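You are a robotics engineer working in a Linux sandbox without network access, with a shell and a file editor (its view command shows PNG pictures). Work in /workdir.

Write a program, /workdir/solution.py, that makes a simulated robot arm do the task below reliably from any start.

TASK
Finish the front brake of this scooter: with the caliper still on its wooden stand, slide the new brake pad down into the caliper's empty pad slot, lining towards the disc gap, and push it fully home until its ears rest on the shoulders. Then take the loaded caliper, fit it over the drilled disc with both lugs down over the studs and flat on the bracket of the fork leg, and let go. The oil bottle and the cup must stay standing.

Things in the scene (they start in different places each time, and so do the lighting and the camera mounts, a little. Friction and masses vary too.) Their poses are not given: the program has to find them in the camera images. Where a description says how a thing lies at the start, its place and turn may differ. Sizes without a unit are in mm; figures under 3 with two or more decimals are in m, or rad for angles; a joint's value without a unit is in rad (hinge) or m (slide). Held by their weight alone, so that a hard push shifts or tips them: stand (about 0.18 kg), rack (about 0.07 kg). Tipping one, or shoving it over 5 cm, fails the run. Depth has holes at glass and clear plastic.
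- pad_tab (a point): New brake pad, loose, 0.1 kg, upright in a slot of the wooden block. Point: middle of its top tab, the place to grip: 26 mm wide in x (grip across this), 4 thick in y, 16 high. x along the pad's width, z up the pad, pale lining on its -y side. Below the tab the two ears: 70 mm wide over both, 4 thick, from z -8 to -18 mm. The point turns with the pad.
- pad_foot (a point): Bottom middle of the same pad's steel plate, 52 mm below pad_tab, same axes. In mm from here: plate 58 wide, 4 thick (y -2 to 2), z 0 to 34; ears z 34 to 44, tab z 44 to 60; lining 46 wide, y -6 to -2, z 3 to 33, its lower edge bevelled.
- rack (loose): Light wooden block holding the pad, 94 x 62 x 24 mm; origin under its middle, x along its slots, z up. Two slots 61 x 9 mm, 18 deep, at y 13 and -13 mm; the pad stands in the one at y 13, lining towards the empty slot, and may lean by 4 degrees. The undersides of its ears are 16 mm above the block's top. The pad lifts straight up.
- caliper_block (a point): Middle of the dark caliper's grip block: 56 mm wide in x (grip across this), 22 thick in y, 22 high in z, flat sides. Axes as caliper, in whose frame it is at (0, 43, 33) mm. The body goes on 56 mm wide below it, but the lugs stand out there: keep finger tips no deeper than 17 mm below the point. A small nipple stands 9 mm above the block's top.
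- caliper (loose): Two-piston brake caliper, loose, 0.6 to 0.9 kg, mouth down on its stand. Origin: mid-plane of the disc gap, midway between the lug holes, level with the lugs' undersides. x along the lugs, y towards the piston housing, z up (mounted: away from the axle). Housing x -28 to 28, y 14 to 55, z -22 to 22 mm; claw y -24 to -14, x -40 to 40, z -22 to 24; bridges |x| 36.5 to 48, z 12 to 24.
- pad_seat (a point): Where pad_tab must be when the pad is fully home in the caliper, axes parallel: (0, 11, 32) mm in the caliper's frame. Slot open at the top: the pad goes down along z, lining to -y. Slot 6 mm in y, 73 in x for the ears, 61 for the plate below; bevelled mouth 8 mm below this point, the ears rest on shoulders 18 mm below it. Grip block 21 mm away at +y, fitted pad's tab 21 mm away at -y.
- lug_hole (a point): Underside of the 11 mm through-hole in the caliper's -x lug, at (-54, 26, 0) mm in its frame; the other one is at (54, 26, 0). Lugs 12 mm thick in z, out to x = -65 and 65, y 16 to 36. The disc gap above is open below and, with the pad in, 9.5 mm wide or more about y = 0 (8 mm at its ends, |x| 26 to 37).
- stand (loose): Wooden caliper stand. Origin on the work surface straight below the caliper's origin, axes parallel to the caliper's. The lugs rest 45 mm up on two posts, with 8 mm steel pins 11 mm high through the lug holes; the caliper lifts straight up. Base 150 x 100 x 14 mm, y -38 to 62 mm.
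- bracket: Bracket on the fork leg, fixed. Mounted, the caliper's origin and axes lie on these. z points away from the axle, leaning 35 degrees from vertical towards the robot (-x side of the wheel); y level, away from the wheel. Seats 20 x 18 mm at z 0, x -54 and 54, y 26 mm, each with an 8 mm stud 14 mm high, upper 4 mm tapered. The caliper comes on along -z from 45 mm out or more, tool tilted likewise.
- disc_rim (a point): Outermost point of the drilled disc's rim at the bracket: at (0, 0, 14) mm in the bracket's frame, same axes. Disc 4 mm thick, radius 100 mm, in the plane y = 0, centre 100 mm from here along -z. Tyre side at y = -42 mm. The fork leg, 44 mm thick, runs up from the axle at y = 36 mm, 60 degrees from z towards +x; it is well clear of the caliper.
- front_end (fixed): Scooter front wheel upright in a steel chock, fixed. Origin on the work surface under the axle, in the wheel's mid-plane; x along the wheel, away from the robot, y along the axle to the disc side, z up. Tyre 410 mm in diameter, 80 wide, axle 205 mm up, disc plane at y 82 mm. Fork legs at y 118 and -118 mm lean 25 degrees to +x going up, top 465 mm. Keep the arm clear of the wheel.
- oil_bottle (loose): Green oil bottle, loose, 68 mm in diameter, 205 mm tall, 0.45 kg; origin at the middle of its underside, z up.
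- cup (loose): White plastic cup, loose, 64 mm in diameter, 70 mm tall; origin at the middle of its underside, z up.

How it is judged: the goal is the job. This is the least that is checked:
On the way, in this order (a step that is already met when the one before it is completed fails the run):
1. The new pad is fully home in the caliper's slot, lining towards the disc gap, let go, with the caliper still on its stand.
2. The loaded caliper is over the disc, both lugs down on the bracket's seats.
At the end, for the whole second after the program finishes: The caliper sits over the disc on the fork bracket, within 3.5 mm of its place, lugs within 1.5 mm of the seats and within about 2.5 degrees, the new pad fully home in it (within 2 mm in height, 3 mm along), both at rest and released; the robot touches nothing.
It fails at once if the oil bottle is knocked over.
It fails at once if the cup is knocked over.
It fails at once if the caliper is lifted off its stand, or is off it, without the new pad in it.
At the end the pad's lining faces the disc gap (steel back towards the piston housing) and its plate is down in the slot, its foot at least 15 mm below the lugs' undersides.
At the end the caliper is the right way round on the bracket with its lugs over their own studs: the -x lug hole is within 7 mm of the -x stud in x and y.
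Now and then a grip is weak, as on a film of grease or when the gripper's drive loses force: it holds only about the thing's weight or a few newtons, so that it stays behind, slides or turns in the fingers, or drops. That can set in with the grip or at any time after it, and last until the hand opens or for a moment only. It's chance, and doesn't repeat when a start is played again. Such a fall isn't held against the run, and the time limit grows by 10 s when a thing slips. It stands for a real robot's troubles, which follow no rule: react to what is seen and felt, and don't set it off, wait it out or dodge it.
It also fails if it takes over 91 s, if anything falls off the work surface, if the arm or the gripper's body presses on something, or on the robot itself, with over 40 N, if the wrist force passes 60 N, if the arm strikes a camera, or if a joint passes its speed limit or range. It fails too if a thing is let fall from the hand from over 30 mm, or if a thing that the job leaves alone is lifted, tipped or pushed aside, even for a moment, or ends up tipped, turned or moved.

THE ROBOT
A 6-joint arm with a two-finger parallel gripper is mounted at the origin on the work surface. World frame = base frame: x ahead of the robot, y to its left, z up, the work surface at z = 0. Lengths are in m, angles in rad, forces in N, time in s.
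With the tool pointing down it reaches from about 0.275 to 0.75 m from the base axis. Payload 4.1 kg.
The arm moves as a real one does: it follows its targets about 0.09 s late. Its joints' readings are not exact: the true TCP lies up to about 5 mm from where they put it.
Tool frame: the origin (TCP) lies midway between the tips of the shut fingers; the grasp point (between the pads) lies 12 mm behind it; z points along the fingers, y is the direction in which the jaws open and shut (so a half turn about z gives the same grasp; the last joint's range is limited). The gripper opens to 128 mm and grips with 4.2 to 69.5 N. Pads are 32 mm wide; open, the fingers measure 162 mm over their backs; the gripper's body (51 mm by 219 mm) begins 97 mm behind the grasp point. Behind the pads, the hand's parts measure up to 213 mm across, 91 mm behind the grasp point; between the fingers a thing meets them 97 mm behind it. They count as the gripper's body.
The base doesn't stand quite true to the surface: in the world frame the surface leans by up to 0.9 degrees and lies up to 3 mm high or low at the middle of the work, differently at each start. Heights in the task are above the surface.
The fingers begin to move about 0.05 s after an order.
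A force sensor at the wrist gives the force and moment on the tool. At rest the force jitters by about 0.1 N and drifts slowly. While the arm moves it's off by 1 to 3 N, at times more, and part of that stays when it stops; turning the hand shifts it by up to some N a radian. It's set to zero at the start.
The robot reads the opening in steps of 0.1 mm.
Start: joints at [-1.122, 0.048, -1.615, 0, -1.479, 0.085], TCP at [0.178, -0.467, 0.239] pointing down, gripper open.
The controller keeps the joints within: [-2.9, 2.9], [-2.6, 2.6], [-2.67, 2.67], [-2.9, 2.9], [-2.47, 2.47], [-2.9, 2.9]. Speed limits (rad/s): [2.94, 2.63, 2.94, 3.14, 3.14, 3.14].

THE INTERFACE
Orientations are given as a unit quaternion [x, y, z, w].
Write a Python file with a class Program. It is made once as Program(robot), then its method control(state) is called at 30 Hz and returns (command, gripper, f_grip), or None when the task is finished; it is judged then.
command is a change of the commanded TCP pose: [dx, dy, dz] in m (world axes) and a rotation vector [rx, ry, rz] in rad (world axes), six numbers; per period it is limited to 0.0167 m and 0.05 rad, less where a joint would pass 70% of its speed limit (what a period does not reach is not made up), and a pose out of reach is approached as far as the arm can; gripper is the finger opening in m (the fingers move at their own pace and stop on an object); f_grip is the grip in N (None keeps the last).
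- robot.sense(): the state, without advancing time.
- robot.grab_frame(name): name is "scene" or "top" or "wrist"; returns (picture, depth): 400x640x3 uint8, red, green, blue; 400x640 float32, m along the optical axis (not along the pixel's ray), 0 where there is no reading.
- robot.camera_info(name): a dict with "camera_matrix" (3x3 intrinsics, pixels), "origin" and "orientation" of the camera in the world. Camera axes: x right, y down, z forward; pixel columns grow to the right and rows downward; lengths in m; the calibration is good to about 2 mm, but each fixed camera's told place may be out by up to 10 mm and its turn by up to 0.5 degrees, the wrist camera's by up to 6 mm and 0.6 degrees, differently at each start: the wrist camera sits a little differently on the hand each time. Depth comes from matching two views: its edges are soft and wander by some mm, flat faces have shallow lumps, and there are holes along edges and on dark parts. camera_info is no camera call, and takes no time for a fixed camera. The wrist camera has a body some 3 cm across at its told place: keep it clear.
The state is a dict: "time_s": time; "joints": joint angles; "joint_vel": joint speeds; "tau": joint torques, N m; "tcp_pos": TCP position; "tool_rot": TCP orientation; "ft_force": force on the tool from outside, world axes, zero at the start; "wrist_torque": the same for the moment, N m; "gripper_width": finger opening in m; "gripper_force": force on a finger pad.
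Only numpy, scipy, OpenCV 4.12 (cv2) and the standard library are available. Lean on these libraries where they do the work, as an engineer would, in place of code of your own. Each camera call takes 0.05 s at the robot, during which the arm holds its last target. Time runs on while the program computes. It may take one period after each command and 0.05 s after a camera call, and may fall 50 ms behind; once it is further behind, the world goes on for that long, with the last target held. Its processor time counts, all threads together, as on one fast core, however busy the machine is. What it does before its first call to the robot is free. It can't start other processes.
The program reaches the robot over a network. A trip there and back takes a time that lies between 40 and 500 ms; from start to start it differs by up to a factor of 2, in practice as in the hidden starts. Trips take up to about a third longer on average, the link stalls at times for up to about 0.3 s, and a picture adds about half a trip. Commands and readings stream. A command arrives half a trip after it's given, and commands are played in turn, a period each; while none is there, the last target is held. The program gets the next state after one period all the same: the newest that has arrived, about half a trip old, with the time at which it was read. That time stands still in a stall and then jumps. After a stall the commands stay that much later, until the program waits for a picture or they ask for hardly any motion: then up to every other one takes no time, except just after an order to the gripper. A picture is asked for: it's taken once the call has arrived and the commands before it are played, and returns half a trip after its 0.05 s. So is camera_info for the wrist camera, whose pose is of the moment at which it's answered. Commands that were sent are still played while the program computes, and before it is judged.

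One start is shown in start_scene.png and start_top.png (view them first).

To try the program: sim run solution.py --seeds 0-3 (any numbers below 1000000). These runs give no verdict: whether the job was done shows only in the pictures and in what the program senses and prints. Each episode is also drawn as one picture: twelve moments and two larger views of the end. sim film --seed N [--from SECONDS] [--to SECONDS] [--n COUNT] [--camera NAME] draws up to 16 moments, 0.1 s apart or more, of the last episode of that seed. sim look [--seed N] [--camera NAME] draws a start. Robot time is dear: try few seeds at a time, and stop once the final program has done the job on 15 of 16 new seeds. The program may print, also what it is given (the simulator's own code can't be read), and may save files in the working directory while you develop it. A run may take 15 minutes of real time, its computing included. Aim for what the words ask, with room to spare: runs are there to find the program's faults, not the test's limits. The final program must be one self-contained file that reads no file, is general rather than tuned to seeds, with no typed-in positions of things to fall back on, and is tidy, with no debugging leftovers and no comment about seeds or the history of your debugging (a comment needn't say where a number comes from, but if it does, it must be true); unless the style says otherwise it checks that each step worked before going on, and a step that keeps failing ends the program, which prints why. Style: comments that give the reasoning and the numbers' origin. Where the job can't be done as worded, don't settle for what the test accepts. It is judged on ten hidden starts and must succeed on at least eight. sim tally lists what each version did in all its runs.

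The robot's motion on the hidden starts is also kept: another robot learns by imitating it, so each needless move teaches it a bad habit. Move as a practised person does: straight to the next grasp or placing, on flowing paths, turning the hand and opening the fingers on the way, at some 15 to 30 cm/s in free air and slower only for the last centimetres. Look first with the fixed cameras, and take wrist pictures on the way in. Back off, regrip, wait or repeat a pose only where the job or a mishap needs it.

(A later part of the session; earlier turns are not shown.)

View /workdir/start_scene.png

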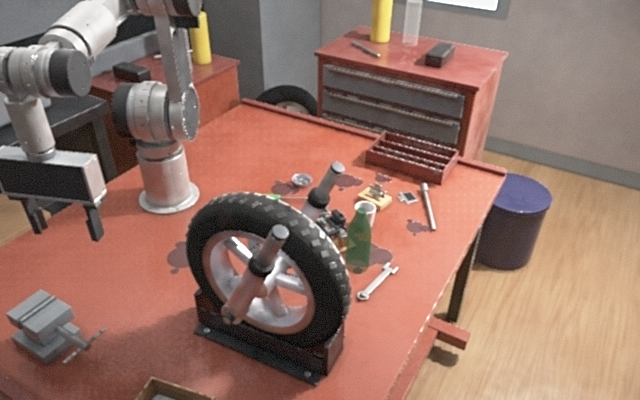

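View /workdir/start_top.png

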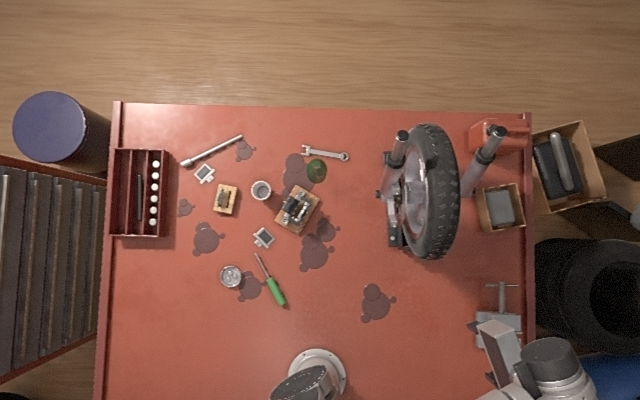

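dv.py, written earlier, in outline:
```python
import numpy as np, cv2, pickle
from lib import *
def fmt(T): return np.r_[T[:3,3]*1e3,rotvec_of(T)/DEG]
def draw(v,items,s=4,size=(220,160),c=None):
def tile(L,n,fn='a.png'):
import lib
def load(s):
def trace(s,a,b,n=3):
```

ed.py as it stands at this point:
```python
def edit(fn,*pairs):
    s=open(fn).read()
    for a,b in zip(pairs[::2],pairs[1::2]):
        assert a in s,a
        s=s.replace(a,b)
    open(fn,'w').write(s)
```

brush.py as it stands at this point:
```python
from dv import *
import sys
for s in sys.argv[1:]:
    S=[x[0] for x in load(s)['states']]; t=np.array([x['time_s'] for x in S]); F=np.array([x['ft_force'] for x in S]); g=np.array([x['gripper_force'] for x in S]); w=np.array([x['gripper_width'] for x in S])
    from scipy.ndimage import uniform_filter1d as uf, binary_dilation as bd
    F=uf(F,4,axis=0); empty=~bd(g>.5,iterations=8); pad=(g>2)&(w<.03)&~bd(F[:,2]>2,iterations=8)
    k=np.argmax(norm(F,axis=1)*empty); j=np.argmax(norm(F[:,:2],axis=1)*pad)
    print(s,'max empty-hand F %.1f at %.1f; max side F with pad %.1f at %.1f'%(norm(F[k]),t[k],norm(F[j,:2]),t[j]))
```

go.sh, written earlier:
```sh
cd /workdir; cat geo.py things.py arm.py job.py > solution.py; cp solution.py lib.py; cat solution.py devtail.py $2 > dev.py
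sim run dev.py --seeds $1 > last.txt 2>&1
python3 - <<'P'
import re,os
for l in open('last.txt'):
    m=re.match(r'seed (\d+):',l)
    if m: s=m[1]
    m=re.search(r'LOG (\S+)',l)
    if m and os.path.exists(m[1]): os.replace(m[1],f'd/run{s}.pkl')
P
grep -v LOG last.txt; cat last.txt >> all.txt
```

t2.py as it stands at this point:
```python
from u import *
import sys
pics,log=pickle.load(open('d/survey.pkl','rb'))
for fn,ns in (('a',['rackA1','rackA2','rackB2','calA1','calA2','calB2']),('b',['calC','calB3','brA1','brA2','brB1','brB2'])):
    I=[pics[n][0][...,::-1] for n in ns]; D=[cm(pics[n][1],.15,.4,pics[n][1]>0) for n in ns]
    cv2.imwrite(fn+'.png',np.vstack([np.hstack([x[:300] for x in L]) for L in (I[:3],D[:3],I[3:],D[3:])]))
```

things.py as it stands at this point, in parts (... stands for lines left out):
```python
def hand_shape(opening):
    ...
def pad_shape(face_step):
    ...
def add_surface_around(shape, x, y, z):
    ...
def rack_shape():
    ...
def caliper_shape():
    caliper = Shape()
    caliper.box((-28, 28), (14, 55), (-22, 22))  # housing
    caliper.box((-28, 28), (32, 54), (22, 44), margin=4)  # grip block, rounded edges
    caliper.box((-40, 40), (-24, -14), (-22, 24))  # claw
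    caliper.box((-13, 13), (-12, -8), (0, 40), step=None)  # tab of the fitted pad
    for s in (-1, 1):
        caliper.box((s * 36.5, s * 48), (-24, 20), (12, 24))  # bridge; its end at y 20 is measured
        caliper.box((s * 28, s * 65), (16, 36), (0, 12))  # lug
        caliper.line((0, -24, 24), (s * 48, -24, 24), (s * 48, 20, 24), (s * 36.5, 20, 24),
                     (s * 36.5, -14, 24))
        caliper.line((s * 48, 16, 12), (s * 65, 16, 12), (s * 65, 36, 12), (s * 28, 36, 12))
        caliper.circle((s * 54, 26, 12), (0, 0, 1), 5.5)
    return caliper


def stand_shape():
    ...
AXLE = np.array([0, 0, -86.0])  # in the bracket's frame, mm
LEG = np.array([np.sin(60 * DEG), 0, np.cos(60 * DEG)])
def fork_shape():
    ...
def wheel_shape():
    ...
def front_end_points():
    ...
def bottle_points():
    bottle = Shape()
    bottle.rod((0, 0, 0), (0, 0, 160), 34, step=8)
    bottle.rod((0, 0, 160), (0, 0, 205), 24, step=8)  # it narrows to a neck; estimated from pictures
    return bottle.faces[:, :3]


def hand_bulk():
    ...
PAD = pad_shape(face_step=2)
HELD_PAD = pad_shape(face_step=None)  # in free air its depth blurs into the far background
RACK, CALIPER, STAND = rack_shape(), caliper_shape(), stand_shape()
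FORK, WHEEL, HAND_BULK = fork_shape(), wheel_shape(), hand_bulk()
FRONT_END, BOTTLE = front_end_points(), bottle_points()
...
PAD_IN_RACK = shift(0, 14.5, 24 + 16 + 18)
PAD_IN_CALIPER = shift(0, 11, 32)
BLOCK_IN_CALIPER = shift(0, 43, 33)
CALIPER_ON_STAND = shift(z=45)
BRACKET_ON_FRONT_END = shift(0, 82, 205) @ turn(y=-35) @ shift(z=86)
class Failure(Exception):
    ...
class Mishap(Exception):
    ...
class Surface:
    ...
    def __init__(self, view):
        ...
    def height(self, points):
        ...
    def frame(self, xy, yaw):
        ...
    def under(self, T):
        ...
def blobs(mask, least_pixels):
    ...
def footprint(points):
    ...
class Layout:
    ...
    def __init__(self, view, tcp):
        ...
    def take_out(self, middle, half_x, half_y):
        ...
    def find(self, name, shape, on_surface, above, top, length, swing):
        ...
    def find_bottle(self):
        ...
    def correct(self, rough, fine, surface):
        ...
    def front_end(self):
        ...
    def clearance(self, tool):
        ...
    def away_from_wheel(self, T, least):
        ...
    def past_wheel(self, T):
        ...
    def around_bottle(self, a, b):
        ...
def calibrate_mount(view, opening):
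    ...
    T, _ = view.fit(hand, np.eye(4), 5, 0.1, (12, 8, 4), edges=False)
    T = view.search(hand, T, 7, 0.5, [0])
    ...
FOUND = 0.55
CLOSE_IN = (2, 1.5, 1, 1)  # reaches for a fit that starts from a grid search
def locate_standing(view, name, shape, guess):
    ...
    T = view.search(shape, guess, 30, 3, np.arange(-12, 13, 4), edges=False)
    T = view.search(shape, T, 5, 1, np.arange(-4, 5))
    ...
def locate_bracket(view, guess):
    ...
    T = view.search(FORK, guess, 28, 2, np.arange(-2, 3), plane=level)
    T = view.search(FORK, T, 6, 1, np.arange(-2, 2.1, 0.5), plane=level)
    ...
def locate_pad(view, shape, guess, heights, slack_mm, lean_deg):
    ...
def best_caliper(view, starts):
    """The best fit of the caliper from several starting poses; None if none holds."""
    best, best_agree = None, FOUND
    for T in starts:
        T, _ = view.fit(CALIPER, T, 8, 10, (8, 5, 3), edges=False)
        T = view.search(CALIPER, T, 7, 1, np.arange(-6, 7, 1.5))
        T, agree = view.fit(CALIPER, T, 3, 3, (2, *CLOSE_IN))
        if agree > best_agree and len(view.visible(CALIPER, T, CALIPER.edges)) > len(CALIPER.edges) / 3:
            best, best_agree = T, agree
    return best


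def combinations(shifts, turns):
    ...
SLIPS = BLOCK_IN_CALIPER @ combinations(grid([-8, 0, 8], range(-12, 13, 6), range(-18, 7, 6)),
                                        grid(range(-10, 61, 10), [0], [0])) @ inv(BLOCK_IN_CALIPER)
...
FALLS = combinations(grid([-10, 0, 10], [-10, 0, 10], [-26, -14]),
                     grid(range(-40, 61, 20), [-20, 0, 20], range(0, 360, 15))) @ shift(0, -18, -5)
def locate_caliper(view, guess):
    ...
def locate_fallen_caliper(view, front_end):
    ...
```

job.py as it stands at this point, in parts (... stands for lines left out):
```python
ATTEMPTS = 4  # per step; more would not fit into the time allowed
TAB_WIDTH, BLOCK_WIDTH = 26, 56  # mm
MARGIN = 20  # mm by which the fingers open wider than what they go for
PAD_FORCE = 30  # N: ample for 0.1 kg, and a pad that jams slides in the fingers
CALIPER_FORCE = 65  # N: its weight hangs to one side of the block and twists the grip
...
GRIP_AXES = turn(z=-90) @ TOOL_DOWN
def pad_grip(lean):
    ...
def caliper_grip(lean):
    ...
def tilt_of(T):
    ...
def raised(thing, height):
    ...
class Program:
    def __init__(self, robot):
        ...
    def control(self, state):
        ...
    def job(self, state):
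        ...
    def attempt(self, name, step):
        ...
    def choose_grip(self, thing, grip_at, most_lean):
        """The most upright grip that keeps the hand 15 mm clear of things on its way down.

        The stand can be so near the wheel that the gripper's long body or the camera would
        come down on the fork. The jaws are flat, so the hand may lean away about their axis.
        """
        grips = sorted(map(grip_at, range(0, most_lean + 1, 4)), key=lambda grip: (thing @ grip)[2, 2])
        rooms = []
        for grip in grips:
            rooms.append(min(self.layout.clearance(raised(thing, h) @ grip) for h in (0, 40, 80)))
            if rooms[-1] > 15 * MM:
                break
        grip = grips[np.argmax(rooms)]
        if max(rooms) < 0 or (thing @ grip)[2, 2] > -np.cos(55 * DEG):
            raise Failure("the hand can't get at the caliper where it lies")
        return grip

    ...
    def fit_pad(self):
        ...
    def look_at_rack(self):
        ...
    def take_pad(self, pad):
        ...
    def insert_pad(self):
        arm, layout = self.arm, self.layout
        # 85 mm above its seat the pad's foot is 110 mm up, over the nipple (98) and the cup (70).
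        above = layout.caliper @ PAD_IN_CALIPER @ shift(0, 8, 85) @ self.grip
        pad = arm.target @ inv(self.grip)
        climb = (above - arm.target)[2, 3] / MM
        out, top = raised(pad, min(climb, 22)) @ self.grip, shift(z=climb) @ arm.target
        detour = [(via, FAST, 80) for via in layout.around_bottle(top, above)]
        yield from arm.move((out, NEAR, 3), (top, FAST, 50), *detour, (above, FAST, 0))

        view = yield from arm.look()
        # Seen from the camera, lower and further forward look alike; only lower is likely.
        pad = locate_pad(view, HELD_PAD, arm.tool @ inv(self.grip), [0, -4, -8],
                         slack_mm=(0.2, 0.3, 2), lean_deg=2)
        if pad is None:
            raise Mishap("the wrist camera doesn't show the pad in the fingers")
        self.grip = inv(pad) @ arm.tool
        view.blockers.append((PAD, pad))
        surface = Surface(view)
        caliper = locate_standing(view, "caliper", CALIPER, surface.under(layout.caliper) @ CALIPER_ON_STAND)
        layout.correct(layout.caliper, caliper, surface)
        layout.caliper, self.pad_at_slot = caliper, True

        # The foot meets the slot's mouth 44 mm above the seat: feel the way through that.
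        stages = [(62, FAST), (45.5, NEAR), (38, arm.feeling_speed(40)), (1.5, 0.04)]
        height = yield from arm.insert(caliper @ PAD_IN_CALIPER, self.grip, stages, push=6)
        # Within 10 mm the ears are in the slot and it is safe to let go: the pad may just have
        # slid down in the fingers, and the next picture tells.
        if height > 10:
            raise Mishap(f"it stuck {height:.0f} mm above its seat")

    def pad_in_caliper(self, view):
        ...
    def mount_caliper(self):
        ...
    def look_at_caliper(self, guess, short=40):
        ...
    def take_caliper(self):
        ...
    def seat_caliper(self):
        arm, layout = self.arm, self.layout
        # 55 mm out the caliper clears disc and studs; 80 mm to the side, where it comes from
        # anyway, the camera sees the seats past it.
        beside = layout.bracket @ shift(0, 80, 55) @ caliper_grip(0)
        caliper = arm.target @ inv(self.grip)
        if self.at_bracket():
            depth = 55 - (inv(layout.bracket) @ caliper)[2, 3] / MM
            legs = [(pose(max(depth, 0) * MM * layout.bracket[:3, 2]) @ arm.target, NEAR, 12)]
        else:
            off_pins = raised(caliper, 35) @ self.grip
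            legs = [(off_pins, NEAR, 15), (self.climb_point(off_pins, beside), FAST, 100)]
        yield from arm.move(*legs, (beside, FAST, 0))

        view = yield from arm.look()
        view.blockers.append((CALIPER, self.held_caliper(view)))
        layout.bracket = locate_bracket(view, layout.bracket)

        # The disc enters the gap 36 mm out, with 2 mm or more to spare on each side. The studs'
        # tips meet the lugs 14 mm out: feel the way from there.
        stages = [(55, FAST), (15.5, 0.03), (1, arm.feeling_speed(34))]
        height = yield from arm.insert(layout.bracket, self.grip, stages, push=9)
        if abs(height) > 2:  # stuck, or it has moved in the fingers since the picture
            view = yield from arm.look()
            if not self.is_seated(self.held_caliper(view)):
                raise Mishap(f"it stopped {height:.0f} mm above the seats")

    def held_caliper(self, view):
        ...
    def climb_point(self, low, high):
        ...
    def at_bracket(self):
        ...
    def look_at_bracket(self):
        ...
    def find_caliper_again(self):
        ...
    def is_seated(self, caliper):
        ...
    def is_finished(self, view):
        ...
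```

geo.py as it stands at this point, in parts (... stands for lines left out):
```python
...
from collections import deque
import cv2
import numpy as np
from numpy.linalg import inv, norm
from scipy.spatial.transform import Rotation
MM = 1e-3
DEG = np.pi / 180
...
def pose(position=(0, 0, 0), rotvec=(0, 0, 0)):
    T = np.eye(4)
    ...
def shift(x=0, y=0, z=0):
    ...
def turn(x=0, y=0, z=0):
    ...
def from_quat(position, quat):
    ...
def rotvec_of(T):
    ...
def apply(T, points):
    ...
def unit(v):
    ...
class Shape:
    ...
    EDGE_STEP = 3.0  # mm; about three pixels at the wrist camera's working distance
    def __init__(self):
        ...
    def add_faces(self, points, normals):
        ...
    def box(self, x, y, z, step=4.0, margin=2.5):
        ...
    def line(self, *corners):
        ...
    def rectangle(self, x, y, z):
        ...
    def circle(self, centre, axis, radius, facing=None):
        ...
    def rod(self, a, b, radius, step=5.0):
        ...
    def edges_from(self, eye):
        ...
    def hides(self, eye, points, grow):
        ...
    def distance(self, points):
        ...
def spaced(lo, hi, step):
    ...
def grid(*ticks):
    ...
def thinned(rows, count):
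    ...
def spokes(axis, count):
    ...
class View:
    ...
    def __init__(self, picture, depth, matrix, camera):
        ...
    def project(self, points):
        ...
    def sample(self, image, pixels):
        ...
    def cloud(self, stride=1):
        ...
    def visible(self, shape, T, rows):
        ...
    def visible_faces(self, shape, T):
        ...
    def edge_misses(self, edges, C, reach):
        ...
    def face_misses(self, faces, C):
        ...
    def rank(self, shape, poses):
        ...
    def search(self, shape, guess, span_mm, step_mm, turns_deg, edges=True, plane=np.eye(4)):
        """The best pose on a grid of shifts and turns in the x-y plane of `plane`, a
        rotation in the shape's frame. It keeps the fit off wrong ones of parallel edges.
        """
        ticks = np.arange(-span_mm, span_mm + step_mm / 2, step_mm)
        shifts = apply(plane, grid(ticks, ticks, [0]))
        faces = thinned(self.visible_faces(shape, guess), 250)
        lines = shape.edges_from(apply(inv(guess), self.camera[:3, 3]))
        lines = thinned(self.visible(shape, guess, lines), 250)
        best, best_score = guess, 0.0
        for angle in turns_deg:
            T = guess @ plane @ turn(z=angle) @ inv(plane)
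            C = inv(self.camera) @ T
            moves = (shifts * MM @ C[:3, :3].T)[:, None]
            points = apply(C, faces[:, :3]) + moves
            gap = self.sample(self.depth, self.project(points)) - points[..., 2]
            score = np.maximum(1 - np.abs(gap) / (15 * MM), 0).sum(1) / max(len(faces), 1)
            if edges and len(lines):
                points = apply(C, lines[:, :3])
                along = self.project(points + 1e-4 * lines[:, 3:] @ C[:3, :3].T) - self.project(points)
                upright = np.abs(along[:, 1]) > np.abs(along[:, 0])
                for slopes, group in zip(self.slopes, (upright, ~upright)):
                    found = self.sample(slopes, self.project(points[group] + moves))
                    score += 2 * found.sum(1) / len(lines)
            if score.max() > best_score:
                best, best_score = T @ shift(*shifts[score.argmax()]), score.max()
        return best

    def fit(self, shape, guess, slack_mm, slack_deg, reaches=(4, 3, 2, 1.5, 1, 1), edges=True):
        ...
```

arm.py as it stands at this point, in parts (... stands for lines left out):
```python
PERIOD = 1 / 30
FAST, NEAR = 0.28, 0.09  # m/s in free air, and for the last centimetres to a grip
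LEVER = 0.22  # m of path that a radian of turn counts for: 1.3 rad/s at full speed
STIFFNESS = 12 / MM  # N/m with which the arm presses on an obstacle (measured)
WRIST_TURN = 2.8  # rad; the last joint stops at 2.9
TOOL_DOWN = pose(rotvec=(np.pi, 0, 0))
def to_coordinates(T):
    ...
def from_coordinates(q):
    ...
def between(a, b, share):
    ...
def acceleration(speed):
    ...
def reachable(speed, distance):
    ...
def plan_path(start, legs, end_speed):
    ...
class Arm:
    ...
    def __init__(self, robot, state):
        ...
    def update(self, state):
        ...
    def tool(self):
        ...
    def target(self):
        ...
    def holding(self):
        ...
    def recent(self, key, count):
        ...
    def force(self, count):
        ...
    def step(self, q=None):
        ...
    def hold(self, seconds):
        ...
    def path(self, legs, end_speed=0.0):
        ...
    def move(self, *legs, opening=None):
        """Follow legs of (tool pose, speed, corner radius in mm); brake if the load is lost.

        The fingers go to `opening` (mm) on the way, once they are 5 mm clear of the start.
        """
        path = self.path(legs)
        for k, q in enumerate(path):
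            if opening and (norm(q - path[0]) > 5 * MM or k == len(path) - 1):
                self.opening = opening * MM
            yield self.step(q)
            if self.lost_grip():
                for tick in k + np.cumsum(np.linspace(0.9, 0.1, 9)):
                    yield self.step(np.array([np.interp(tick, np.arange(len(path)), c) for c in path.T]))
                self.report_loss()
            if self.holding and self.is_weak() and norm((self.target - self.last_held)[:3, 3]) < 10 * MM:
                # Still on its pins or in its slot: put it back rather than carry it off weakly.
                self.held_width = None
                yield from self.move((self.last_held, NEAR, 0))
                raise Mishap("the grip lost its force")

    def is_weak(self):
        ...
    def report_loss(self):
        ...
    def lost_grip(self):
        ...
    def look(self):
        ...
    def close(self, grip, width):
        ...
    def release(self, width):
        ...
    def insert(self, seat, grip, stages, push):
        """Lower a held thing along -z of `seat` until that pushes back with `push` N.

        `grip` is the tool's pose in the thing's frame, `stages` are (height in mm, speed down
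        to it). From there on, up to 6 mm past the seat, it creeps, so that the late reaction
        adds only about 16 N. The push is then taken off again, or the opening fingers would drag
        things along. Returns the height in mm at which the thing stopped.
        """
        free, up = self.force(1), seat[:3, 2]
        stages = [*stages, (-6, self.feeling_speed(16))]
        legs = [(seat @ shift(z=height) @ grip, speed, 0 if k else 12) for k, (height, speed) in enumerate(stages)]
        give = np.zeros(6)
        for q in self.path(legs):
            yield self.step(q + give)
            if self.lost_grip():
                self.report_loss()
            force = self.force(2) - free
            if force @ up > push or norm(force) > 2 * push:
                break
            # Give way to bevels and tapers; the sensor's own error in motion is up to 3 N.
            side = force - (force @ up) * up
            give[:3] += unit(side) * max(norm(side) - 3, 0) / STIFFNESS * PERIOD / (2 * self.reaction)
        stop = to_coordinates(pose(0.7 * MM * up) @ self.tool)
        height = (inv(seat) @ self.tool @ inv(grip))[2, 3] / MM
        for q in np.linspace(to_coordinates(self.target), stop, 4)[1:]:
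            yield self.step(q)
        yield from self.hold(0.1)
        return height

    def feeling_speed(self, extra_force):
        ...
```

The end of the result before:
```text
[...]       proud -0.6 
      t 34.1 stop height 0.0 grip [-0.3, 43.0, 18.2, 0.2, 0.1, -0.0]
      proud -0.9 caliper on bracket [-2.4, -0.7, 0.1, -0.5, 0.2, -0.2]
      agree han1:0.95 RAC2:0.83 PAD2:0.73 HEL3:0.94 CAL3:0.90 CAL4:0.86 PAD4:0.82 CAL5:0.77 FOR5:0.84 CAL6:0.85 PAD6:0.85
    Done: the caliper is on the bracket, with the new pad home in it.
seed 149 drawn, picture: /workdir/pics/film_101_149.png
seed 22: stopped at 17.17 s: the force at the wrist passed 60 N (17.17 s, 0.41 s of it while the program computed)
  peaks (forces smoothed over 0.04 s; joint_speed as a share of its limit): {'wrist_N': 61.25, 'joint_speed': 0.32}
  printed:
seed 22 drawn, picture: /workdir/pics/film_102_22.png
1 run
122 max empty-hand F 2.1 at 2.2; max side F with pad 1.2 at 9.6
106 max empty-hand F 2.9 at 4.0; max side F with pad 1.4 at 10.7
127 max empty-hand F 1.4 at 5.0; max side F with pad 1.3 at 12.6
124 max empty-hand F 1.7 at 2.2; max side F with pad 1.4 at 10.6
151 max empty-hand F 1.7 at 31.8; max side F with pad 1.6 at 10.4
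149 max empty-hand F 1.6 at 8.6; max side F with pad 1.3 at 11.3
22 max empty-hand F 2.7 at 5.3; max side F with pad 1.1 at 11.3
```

```bash
cd /workdir; python3 -c "
from dv import *
L=load(122); print([(f[0],f[1],round(f[3],2)) for f in L['fits']])
for f in L['fits']:
    if f[0]==5:
        a,st=L['views'][5]; v=View(*a); tool=from_quat(st['tcp_pos'],st['tool_rot']); v.blockers=[(hand_shape(st['gripper_width']),tool)]; print(fmt(caliper_grip(0)@inv(tool)@f[2]),len(v.visible(CALIPER,f[2],CALIPER.edges)),len(CALIPER.edges))
trace(122,19.5,23.5,5); show(122,ids=[3,4,5,6]); trace(22,16,18,3)"; sim film --seed 22 --from 16.4 --to 17.2 --n 9 --camera wrist
```

View /workdir/a.png

```text
[(0, 'WHEEL', 0.91), (0, 'STAND', 0.5), (0, 'STAND', 0.32), (0, 'RACK', 0.49), (0, 'RACK', 0.64), (0, 'RACK', 0.52), (1, 'hand', 0.98), (2, 'RACK', 0.87), (2, 'PAD', 0.82), (3, 'HELD_PAD', 0.94), (3, 'HELD_PAD', 0.96), (3, 'HELD_PAD', 0.78), (3, 'CALIPER', 0.83), (4, 'CALIPER', 0.6), (4, 'CALIPER', 0.67), (4, 'PAD', 0.82), (4, 'PAD', 0.88), (4, 'PAD', 0.0), (5, 'CALIPER', 0.5), (5, 'CALIPER', 0.49), (6, 'CALIPER', 0.48), (6, 'CALIPER', 0.48), (7, 'CALIPER', 0.49), (7, 'CALIPER', 0.49), (8, 'CALIPER', 0.51), (8, 'CALIPER', 0.5)]
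[  0.61  43.45 -14.91  47.55   0.35   0.26] 71 164
[  0.62  43.51 -14.94  47.68   0.33   0.36] 71 164
19.53 [635.8  72.4  97.1] lead [ -0.6  19.4 -18.8] F [ 0.5 -0.4 -0. ] M [ 0.95 -0.06 -0.01] w 76.0 g 0.0
19.72 [634.4  71.3  78.8] lead [ 0.2  9.1 -7.3] F [ 0.3 -0.1 -0.6] M [ 1.   -0.01  0.01] w 76.0 g 0.0
19.88 [633.6  70.8  72. ] lead [ 0.7  5.2 -2.8] F [-0.1  0.1 -0.2] M [ 0.98 -0.01  0.01] w 76.0 g 0.0
20.05 [635.3  71.8  70.5] lead [-0.4  3.1 -2.9] F [ 0.4 -0.3  0.5] M [ 0.94 -0.    0.  ] w 76.0 g 0.0
20.23 [635.   72.   66.7] lead [-0.1  0.2 -0.4] F [-0.1 -0.1 -0.1] M [0.95 0.   0.  ] w 76.0 g 0.0
20.36 [634.9  71.9  65.5] lead [ 0.  -0.6  0.4] F [ 0.   0.1 -0. ] M [ 0.96 -0.    0.  ] w 70.2 g 0.0
20.54 [634.9  72.   65.5] lead [ 0.1 -0.7  0.5] F [ 1.1 -2.7  1.2] M [ 0.32 -0.25  0.07] w 55.7 g 64.9
20.72 [634.9  72.   65.5] lead [ 0.1 -2.5  2.1] F [ 1.7 -1.7  1.4] M [ 0.57 -0.38  0.06] w 55.7 g 64.9
20.88 [634.9  72.   65.5] lead [  0.1 -10.5   9.3] F [ 1.6 -0.8  1.3] M [ 0.77 -0.31  0.04] w 55.7 g 64.9
21.06 [634.8  72.1  65.7] lead [  0.1 -24.3  21.2] F [-0.3  5.1 -5.1] M [ 2.28  0.01 -0.  ] w 55.7 g 64.9
21.18 [634.2  72.2  69.1] lead [  0.4 -45.9  35.9] F [-0.3  6.1 -5.5] M [2.34 0.02 0.01] w 55.7 g 64.9
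21.38 [634.8  72.3  89.5] lead [ -0.3 -67.2  45.9] F [ 0.7  6.  -4.8] M [ 2.24 -0.01 -0.  ] w 55.7 g 64.9
21.52 [635.3  71.7 107.6] lead [ -1.  -89.6  59.1] F [ 0.4  5.5 -4.7] M [ 2.24 -0.02  0.  ] w 55.7 g 64.9
21.73 [629.8  64.5 152.8] lead [  1.5 -80.5  57.7] F [-0.5  3.7 -5.9] M [2.04 0.13 0.01] w 55.7 g 64.9
21.86 [628.1  59.9 192.1] lead [  1.7 -74.8  49.1] F [ 0.2  4.4 -5. ] M [1.92 0.09 0.01] w 55.7 g 64.9
22.01 [626.7  54.7 229.8] lead [  0.1 -67.8  34.8] F [-0.2  4.  -4.7] M [1.79 0.13 0.01] w 55.7 g 64.9
22.22 [621.2  43.7 268.5] lead [ -1.7 -54.1  17.5] F [-0.6  3.6 -5.1] M [1.58 0.3  0.01] w 55.7 g 64.9
22.36 [616.4  34.2 289.2] lead [ -4.3 -53.6   7.7] F [-0.6  3.5 -4.8] M [ 1.36  0.41 -0.  ] w 55.7 g 64.9
22.55 [608.8  18.7 308.5] lead [ -6.3 -45.8   4.6] F [-0.8  2.2 -5.6] M [1.04 0.65 0.  ] w 55.7 g 64.9
22.73 [598.5   1.  318.3] lead [ -3.5 -32.8   7.2] F [-1.7  1.9 -6.4] M [0.64 1.   0.01] w 55.7 g 64.9
22.88 [588.3 -15.1 326.5] lead [  0.6 -18.1   4.7] F [-2.4  1.  -6.2] M [0.26 1.37 0.02] w 55.7 g 64.9
23.04 [582.8 -26.1 333.2] lead [ 1.1 -8.   0.2] F [-3.3  0.1 -5.8] M [0.09 1.52 0.01] w 55.7 g 64.9
23.23 [581.1 -32.2 334.7] lead [ 1.2 -2.8 -0.5] F [-3.6 -0.2 -5.6] M [0.05 1.62 0.02] w 55.7 g 64.9
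23.38 [581.2 -34.  334.7] lead [ 0.9 -1.4 -0.1] F [-3.7  0.1 -5.6] M [0.02 1.66 0.02] w 55.7 g 64.9
picture: /workdir/pics/part_1_22.png
```

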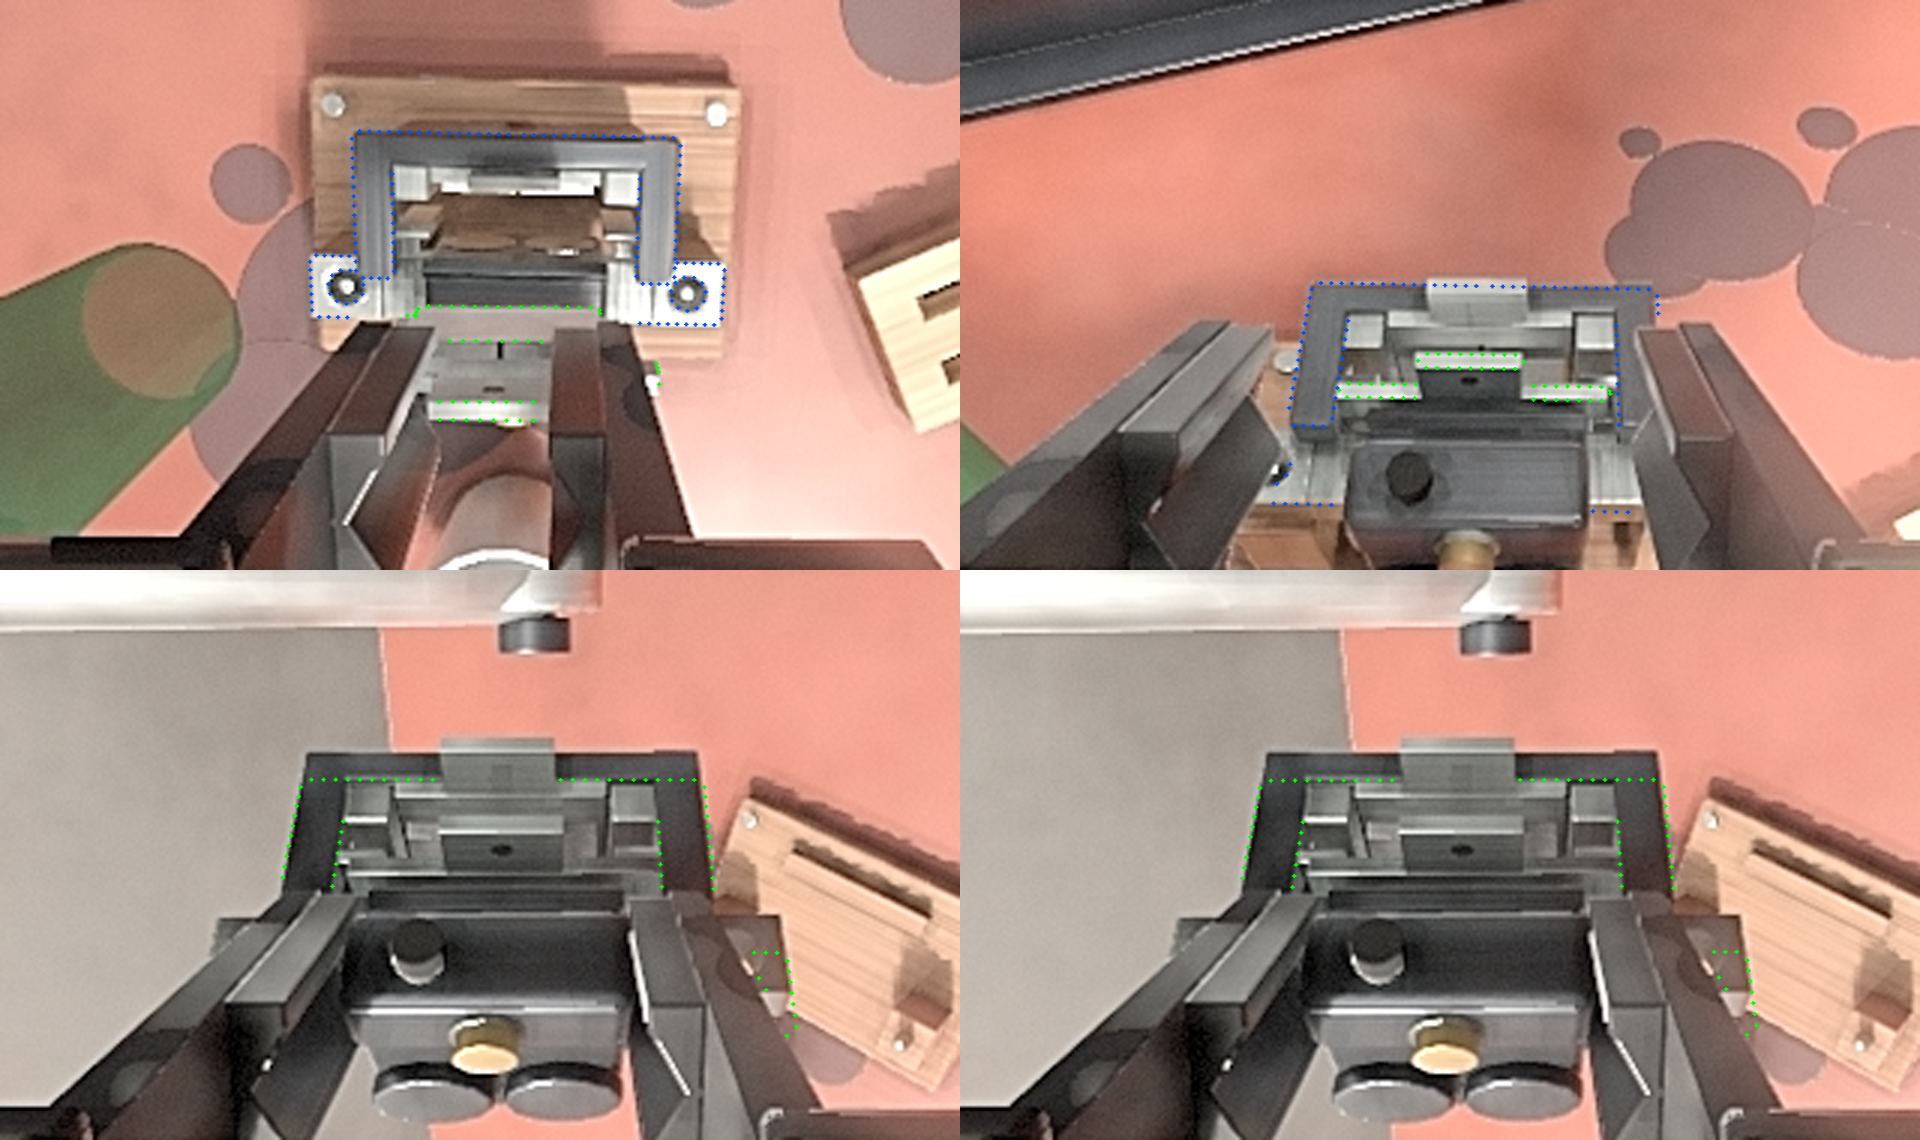

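```bash
cd /workdir; python3 - <<'E'
from dv import *
pics,_=pickle.load(open('d/survey.pkl','rb')); im,d,ci,st=pics['calB3']; v=View(im,d,ci['camera_matrix'],from_quat(ci['origin'],ci['orientation']))
T=pose(np.array([511.88,145.46,51.16])*MM,np.array([1.16,.37,28.08])*DEG); Q=apply(inv(T),v.cloud().reshape(-1,3))*1e3; Q=Q[(abs(abs(Q[:,0])-14)<5)&(Q[:,1]>50)&(Q[:,1]<70)]
print([(z,round(np.median(Q[abs(Q[:,2]-z)<2,1]),1)) for z in range(-18,24,4)])
from ed import edit
edit('things.py','''    caliper.box((-40, 40)''','''    caliper.box((-26, 26), (55, 60), (-17, 7))  # piston covers, measured
    caliper.box((-40, 40)''','''(s * 36.5, -14, 24))''','''(s * 36.5, -14, 24), (s * 26, -14, 24))''','view.search(CALIPER, T, 7, 1, np.arange(-6, 7, 1.5))','view.search(CALIPER, T, 11, 1, np.arange(-6, 7, 2))',
'''(0, 0, 160), 34, step=8)
    bottle.rod((0, 0, 160), (0, 0, 205), 24''','''(0, 0, 150), 34, step=8)
    bottle.rod((0, 0, 150), (0, 0, 205), 22''')
s=open('job.py').read(); a=s.index('        grips = sorted('); b=s.index('            raise Failure("the hand can')
s=s[:a]+'''        def room(grip):
            return min(self.layout.clearance(raised(thing, h) @ grip) for h in (0, 40, 80)) / MM

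        grips = [grip for grip in map(grip_at, range(0, most_lean + 1, 4))
                 if (thing @ grip)[2, 2] < -np.cos(55 * DEG)]
        best, best_worth = None, -np.inf
        for grip in sorted(grips, key=lambda grip: tilt_of(thing @ grip)):
            # A degree moves the body by 2 mm; it is worth it if 0.5 mm of that is room gained.
            free = room(grip)
            worth = min(free, 15) - 0.5 * tilt_of(thing @ grip)
            if free > 0 and worth > best_worth:
                best, best_worth = grip, worth
            if free > 15:
                break
        if best is None:
'''+s[b:].replace('        return grip\n','        return best\n',1)
s=s.replace('''        def room(grip):
            return min(self.layout.clearance(raised(thing, h) @ grip) for h in (0, 40, 80)) / MM

''','').replace('''            # A degree moves the body by 2 mm; it is worth it if 0.5 mm of that is room gained.
            free = room(grip)
''','''            free = min(self.layout.clearance(raised(thing, h) @ grip) for h in (0, 40, 80)) / MM
            # A degree moves the body by 2 mm; it is worth it if 0.5 mm of that is room gained.
''').replace('if free > 0 and worth > best_worth:','if free > -4 and worth > best_worth:  # the rough poses may be 4 mm too gloomy')
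open('job.py','w').write(s)
edit('job.py','(1.5, 0.04)]','(1.5, 0.028)]','''        height = yield from arm.insert(layout.bracket, self.grip''','''        # Aim a little downhill, where it will slide to anyway once let go.
        height = yield from arm.insert(layout.bracket @ shift(x=-0.6), self.grip''')
edit('arm.py','''            if self.lost_grip():
                self.report_loss()
            force = self.force(2) - free
            if force @ up > push or norm(force) > 2 * push:''','''            force = self.force(2) - free
            if force @ up > push or norm(force) > 2 * push or self.lost_grip():''','''        yield from self.hold(0.1)
''','''        if self.lost_grip():
            self.report_loss()
        yield from self.hold(0.1)
''')
E
cat geo.py things.py arm.py job.py > lib.py
cat > t18.py <<'E'
from dv import *
import time
for s in(122,16,127,0,3,5,15):
    L=load(s); B={}
    for i,n,T,ag in sorted(L['fits'],key=lambda f:f[3]):
        if n=='CALIPER' and i>3: B[i]=T
    for i in sorted(B):
        a,st=L['views'][i]; v=View(*a); tool=from_quat(st['tcp_pos'],st['tool_rot']); v.blockers=[(hand_shape(st['gripper_width']),tool)]; T=B[i] if not(s==122 and i>4) else tool@inv(caliper_grip(48))
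        t=time.process_time(); R=locate_caliper(v,T@BLOCK_IN_CALIPER@shift(2,3,8)@turn(x=-23)@inv(BLOCK_IN_CALIPER)); t=time.process_time()-t
        print(s,i,None if R is None else (fmt(inv(T)@R).round(1),round(v.fit(CALIPER,R,1,1,(1,))[1],2)),round(t,2))
E
OMP_NUM_THREADS=1 python3 t18.py; sh go.sh 122; python3 brush.py 122; sed -i 's/<.026: _T/<(.026 if k else .04): _T/' inj5.py; sh go.sh 22 inj5.py
```

```text
[(-18, np.float64(53.0)), (-14, np.float64(54.3)), (-10, np.float64(54.7)), (-6, np.float64(54.7)), (-2, np.float64(54.8)), (2, np.float64(55.0)), (6, np.float64(54.6)), (10, np.float64(51.6)), (14, np.float64(50.3)), (18, np.float64(50.4)), (22, np.float64(51.1))]
122 4 (array([ 0. , -0.1, -0. ,  0.2,  0. ,  0.3]), 0.74) 0.14
122 5 (array([ 0.9, -0.5,  0.8, -0.5, -0. ,  0.6]), 0.56) 0.19
122 6 (array([ 0.9, -0.4,  0.9, -0.4,  0. ,  0.5]), 0.55) 0.15
122 7 (array([ 1. , -0.3,  1.1, -0.6, -0.2,  0.7]), 0.56) 0.19
122 8 (array([ 0.8, -0.3,  1. , -0.3,  0.1,  0.4]), 0.58) 0.15
16 4 (array([ 0. ,  0. , -0. ,  0.1, -0. ,  0.1]), 0.85) 0.18
16 5 (array([ 0.,  0., -0.,  0., -0.,  0.]), 0.76) 0.17
16 6 (array([ 0.2,  0.8, -0.1, -0. , -0.4,  0.7]), 0.75) 0.17
16 7 (array([ 0.1,  0.5,  0. , -0.1, -0.1,  0.2]), 0.65) 0.16
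16 8 (array([-0. , -0. , -0. ,  0. ,  0.1,  0.1]), 0.85) 0.16
127 4 (array([-0.,  0.,  0., -0.,  0.,  0.]), 0.83) 0.17
127 5 (array([-0. ,  0.2, -0. ,  0. ,  0. ,  0.1]), 0.77) 0.17
127 6 (array([ 0.1,  0. ,  0. , -0.1, -0. ,  0. ]), 0.68) 0.18
0 4 (array([ 0. ,  0.1, -0.1,  0.2, -0.2, -0.1]), 0.83) 0.19
0 5 (array([-0.,  0., -0.,  0., -0.,  0.]), 0.85) 0.17
0 6 (array([-0.2, -0. ,  0. , -0.1,  0.2,  0. ]), 0.88) 0.19
3 4 (array([ 0.1,  0.1, -0.2,  0.1,  0.1,  0.1]), 0.8) 0.18
3 5 (array([-0. ,  0. , -0.1,  0. ,  0. ,  0. ]), 0.74) 0.17
3 6 (array([-0.1, -0. ,  0. , -0. ,  0. ,  0.1]), 0.86) 0.17
5 4 (array([ 0. ,  0.1, -0.2,  0.1,  0. , -0. ]), 0.84) 0.17
5 5 (array([-0., -0., -0., -0.,  0., -0.]), 0.78) 0.17
5 6 (array([-3.8,  0. , -0. ,  0.1,  0.4,  0.1]), 0.84) 0.18
15 4 (array([-0. , -0. ,  0.1, -0.1,  0. ,  0. ]), 0.75) 0.19
15 5 (array([ 0. , -0. , -0. ,  0. , -0.1, -0. ]), 0.72) 0.16
15 6 (array([-0., -0., -0.,  0., -0.,  0.]), 0.8) 0.18
seed 122: ran (32.6 s, 1.23 s of it while the program computed)
  peaks (forces smoothed over 0.04 s; joint_speed as a share of its limit): {'wrist_N': 23.9, 'joint_speed': 0.36}
  printed:
      t 15.8 stop height -1.1 grip [-0.0, 0.0, -3.1, -0.6, 0.0, 0.1]
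      proud 0.1 
      t 28.7 stop height -0.0 grip [-0.4, 42.9, 18.0, 0.2, -0.1, 0.1]
      proud -0.8 caliper on bracket [-2.3, -0.4, 0.4, -0.6, 0.5, -0.3]
      agree han1:0.98 RAC2:0.88 PAD2:0.71 HEL3:0.93 CAL3:0.79 CAL4:0.83 PAD4:0.82 CAL5:0.79 FOR5:0.72 CAL6:0.82 PAD6:0.84
    Done: the caliper is on the bracket, with the new pad home in it.
seed 122 drawn, picture: /workdir/pics/film_103_122.png
1 run
122 max empty-hand F 1.9 at 2.2; max side F with pad 1.2 at 9.8
seed 22: ran (36.35 s, 1.14 s of it while the program computed)
  peaks (forces smoothed over 0.04 s; joint_speed as a share of its limit): {'wrist_N': 13.2, 'joint_speed': 0.43}
  printed:
    Mishap at 16.2 s while fitting the pad: it slipped out of the fingers.
      proud -0.6 
      t 29.4 stop height 7.6 grip [-0.2, 42.1, 17.9, -4.3, -0.1, 0.3]
    Mishap at 30.4 s while mounting the caliper: it stopped 8 mm above the seats.
    Mishap at 32.0 s while mounting the caliper: it slipped out of the fingers.
      proud -0.9 caliper on bracket [-2.5, -0.0, 0.1, -0.4, -0.2, -0.1]
      agree han1:0.97 RAC2:0.61 PAD2:0.84 HEL3:0.97 CAL3:0.85 CAL4:0.85 PAD4:0.84 CAL5:0.86 FOR5:0.81 CAL6:0.83 CAL7:0.81 PAD7:0.92
    Done: the caliper is on the bracket, with the new pad home in it.
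seed 22 drawn, picture: /workdir/pics/film_104_22.png
1 run
```

```bash
cd /workdir; python3 - <<'E'
from ed import edit
edit('things.py','''    caliper.box((-26, 26), (55, 60), (-17, 7))  # piston covers, measured
''','','''    caliper.box((-28, 28), (14, 55), (-22, 22))  # housing
''','''    caliper.box((-28, 28), (14, 50.4), (-22, 22))  # housing: measured, only its
    caliper.box((-26, 26), (50.4, 55), (-17, 8))  # piston covers reach y 55
''')
E
cat geo.py things.py arm.py job.py > lib.py; OMP_NUM_THREADS=1 python3 t18.py | head -13
python3 - <<'E'
from dv import *
O=[]
for s in(22,13,106,20):
    L=load(s); T=[f[2] for f in L['fits'] if f[:2]==(2,'RACK')][0]; v=View(*L['views'][2][0]); C=inv(v.camera)@T
    m,ok=v.face_misses(v.visible_faces(RACK,T),C); e=v.visible(RACK,T,RACK.edges); em,st,_=v.edge_misses(e,C,1)
    print(s,np.mean(abs(m[ok])<.005),np.mean((abs(em)<.8)&(st>.1)),np.mean((abs(em)<1.2)&(st>.1))); O.append(draw(v,[(RACK,T)],6,(150,100)))
tile(O,2)
E
```

View /workdir/a.png

```text
122 4 (array([-0. , -0. ,  0. , -0. , -0.1, -0. ]), 0.83) 0.18
122 5 (array([  0.3, -10.2,  42.9, -48.1,   0.1,  -0.1]), 0.78) 0.15
122 6 None 0.15
16 4 (array([ 0. ,  0. , -0. ,  0.1, -0. ,  0.1]), 0.85) 0.17
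16 5 (array([ 0.,  0., -0.,  0., -0.,  0.]), 0.76) 0.16
16 6 (array([ 0.2,  0.8, -0.1, -0. , -0.4,  0.7]), 0.73) 0.15
16 7 (array([ 0. ,  0.5, -0.1,  0. , -0.2,  0.2]), 0.68) 0.16
16 8 (array([-0. , -0. , -0. ,  0.1,  0.1,  0.1]), 0.85) 0.15
127 4 (array([-0. , -0. , -0. , -0.1,  0.1,  0. ]), 0.83) 0.17
127 5 (array([ 0. ,  0.1,  0. , -0. , -0. ,  0.1]), 0.79) 0.16
127 6 (array([ 0.1,  0. ,  0. , -0.1, -0. ,  0. ]), 0.68) 0.16
0 4 (array([ 0. ,  0.1, -0.1,  0.2, -0.1, -0.1]), 0.84) 0.17
0 5 (array([-0. ,  0. , -0.1,  0. ,  0. ,  0. ]), 0.86) 0.16
22 0.9440298507462687 0.5866666666666667 0.8933333333333333
13 0.9629629629629629 0.6733333333333333 0.8
106 0.9176029962546817 0.6428571428571429 0.8214285714285714
20 0.8909774436090225 0.66 0.9133333333333333
```

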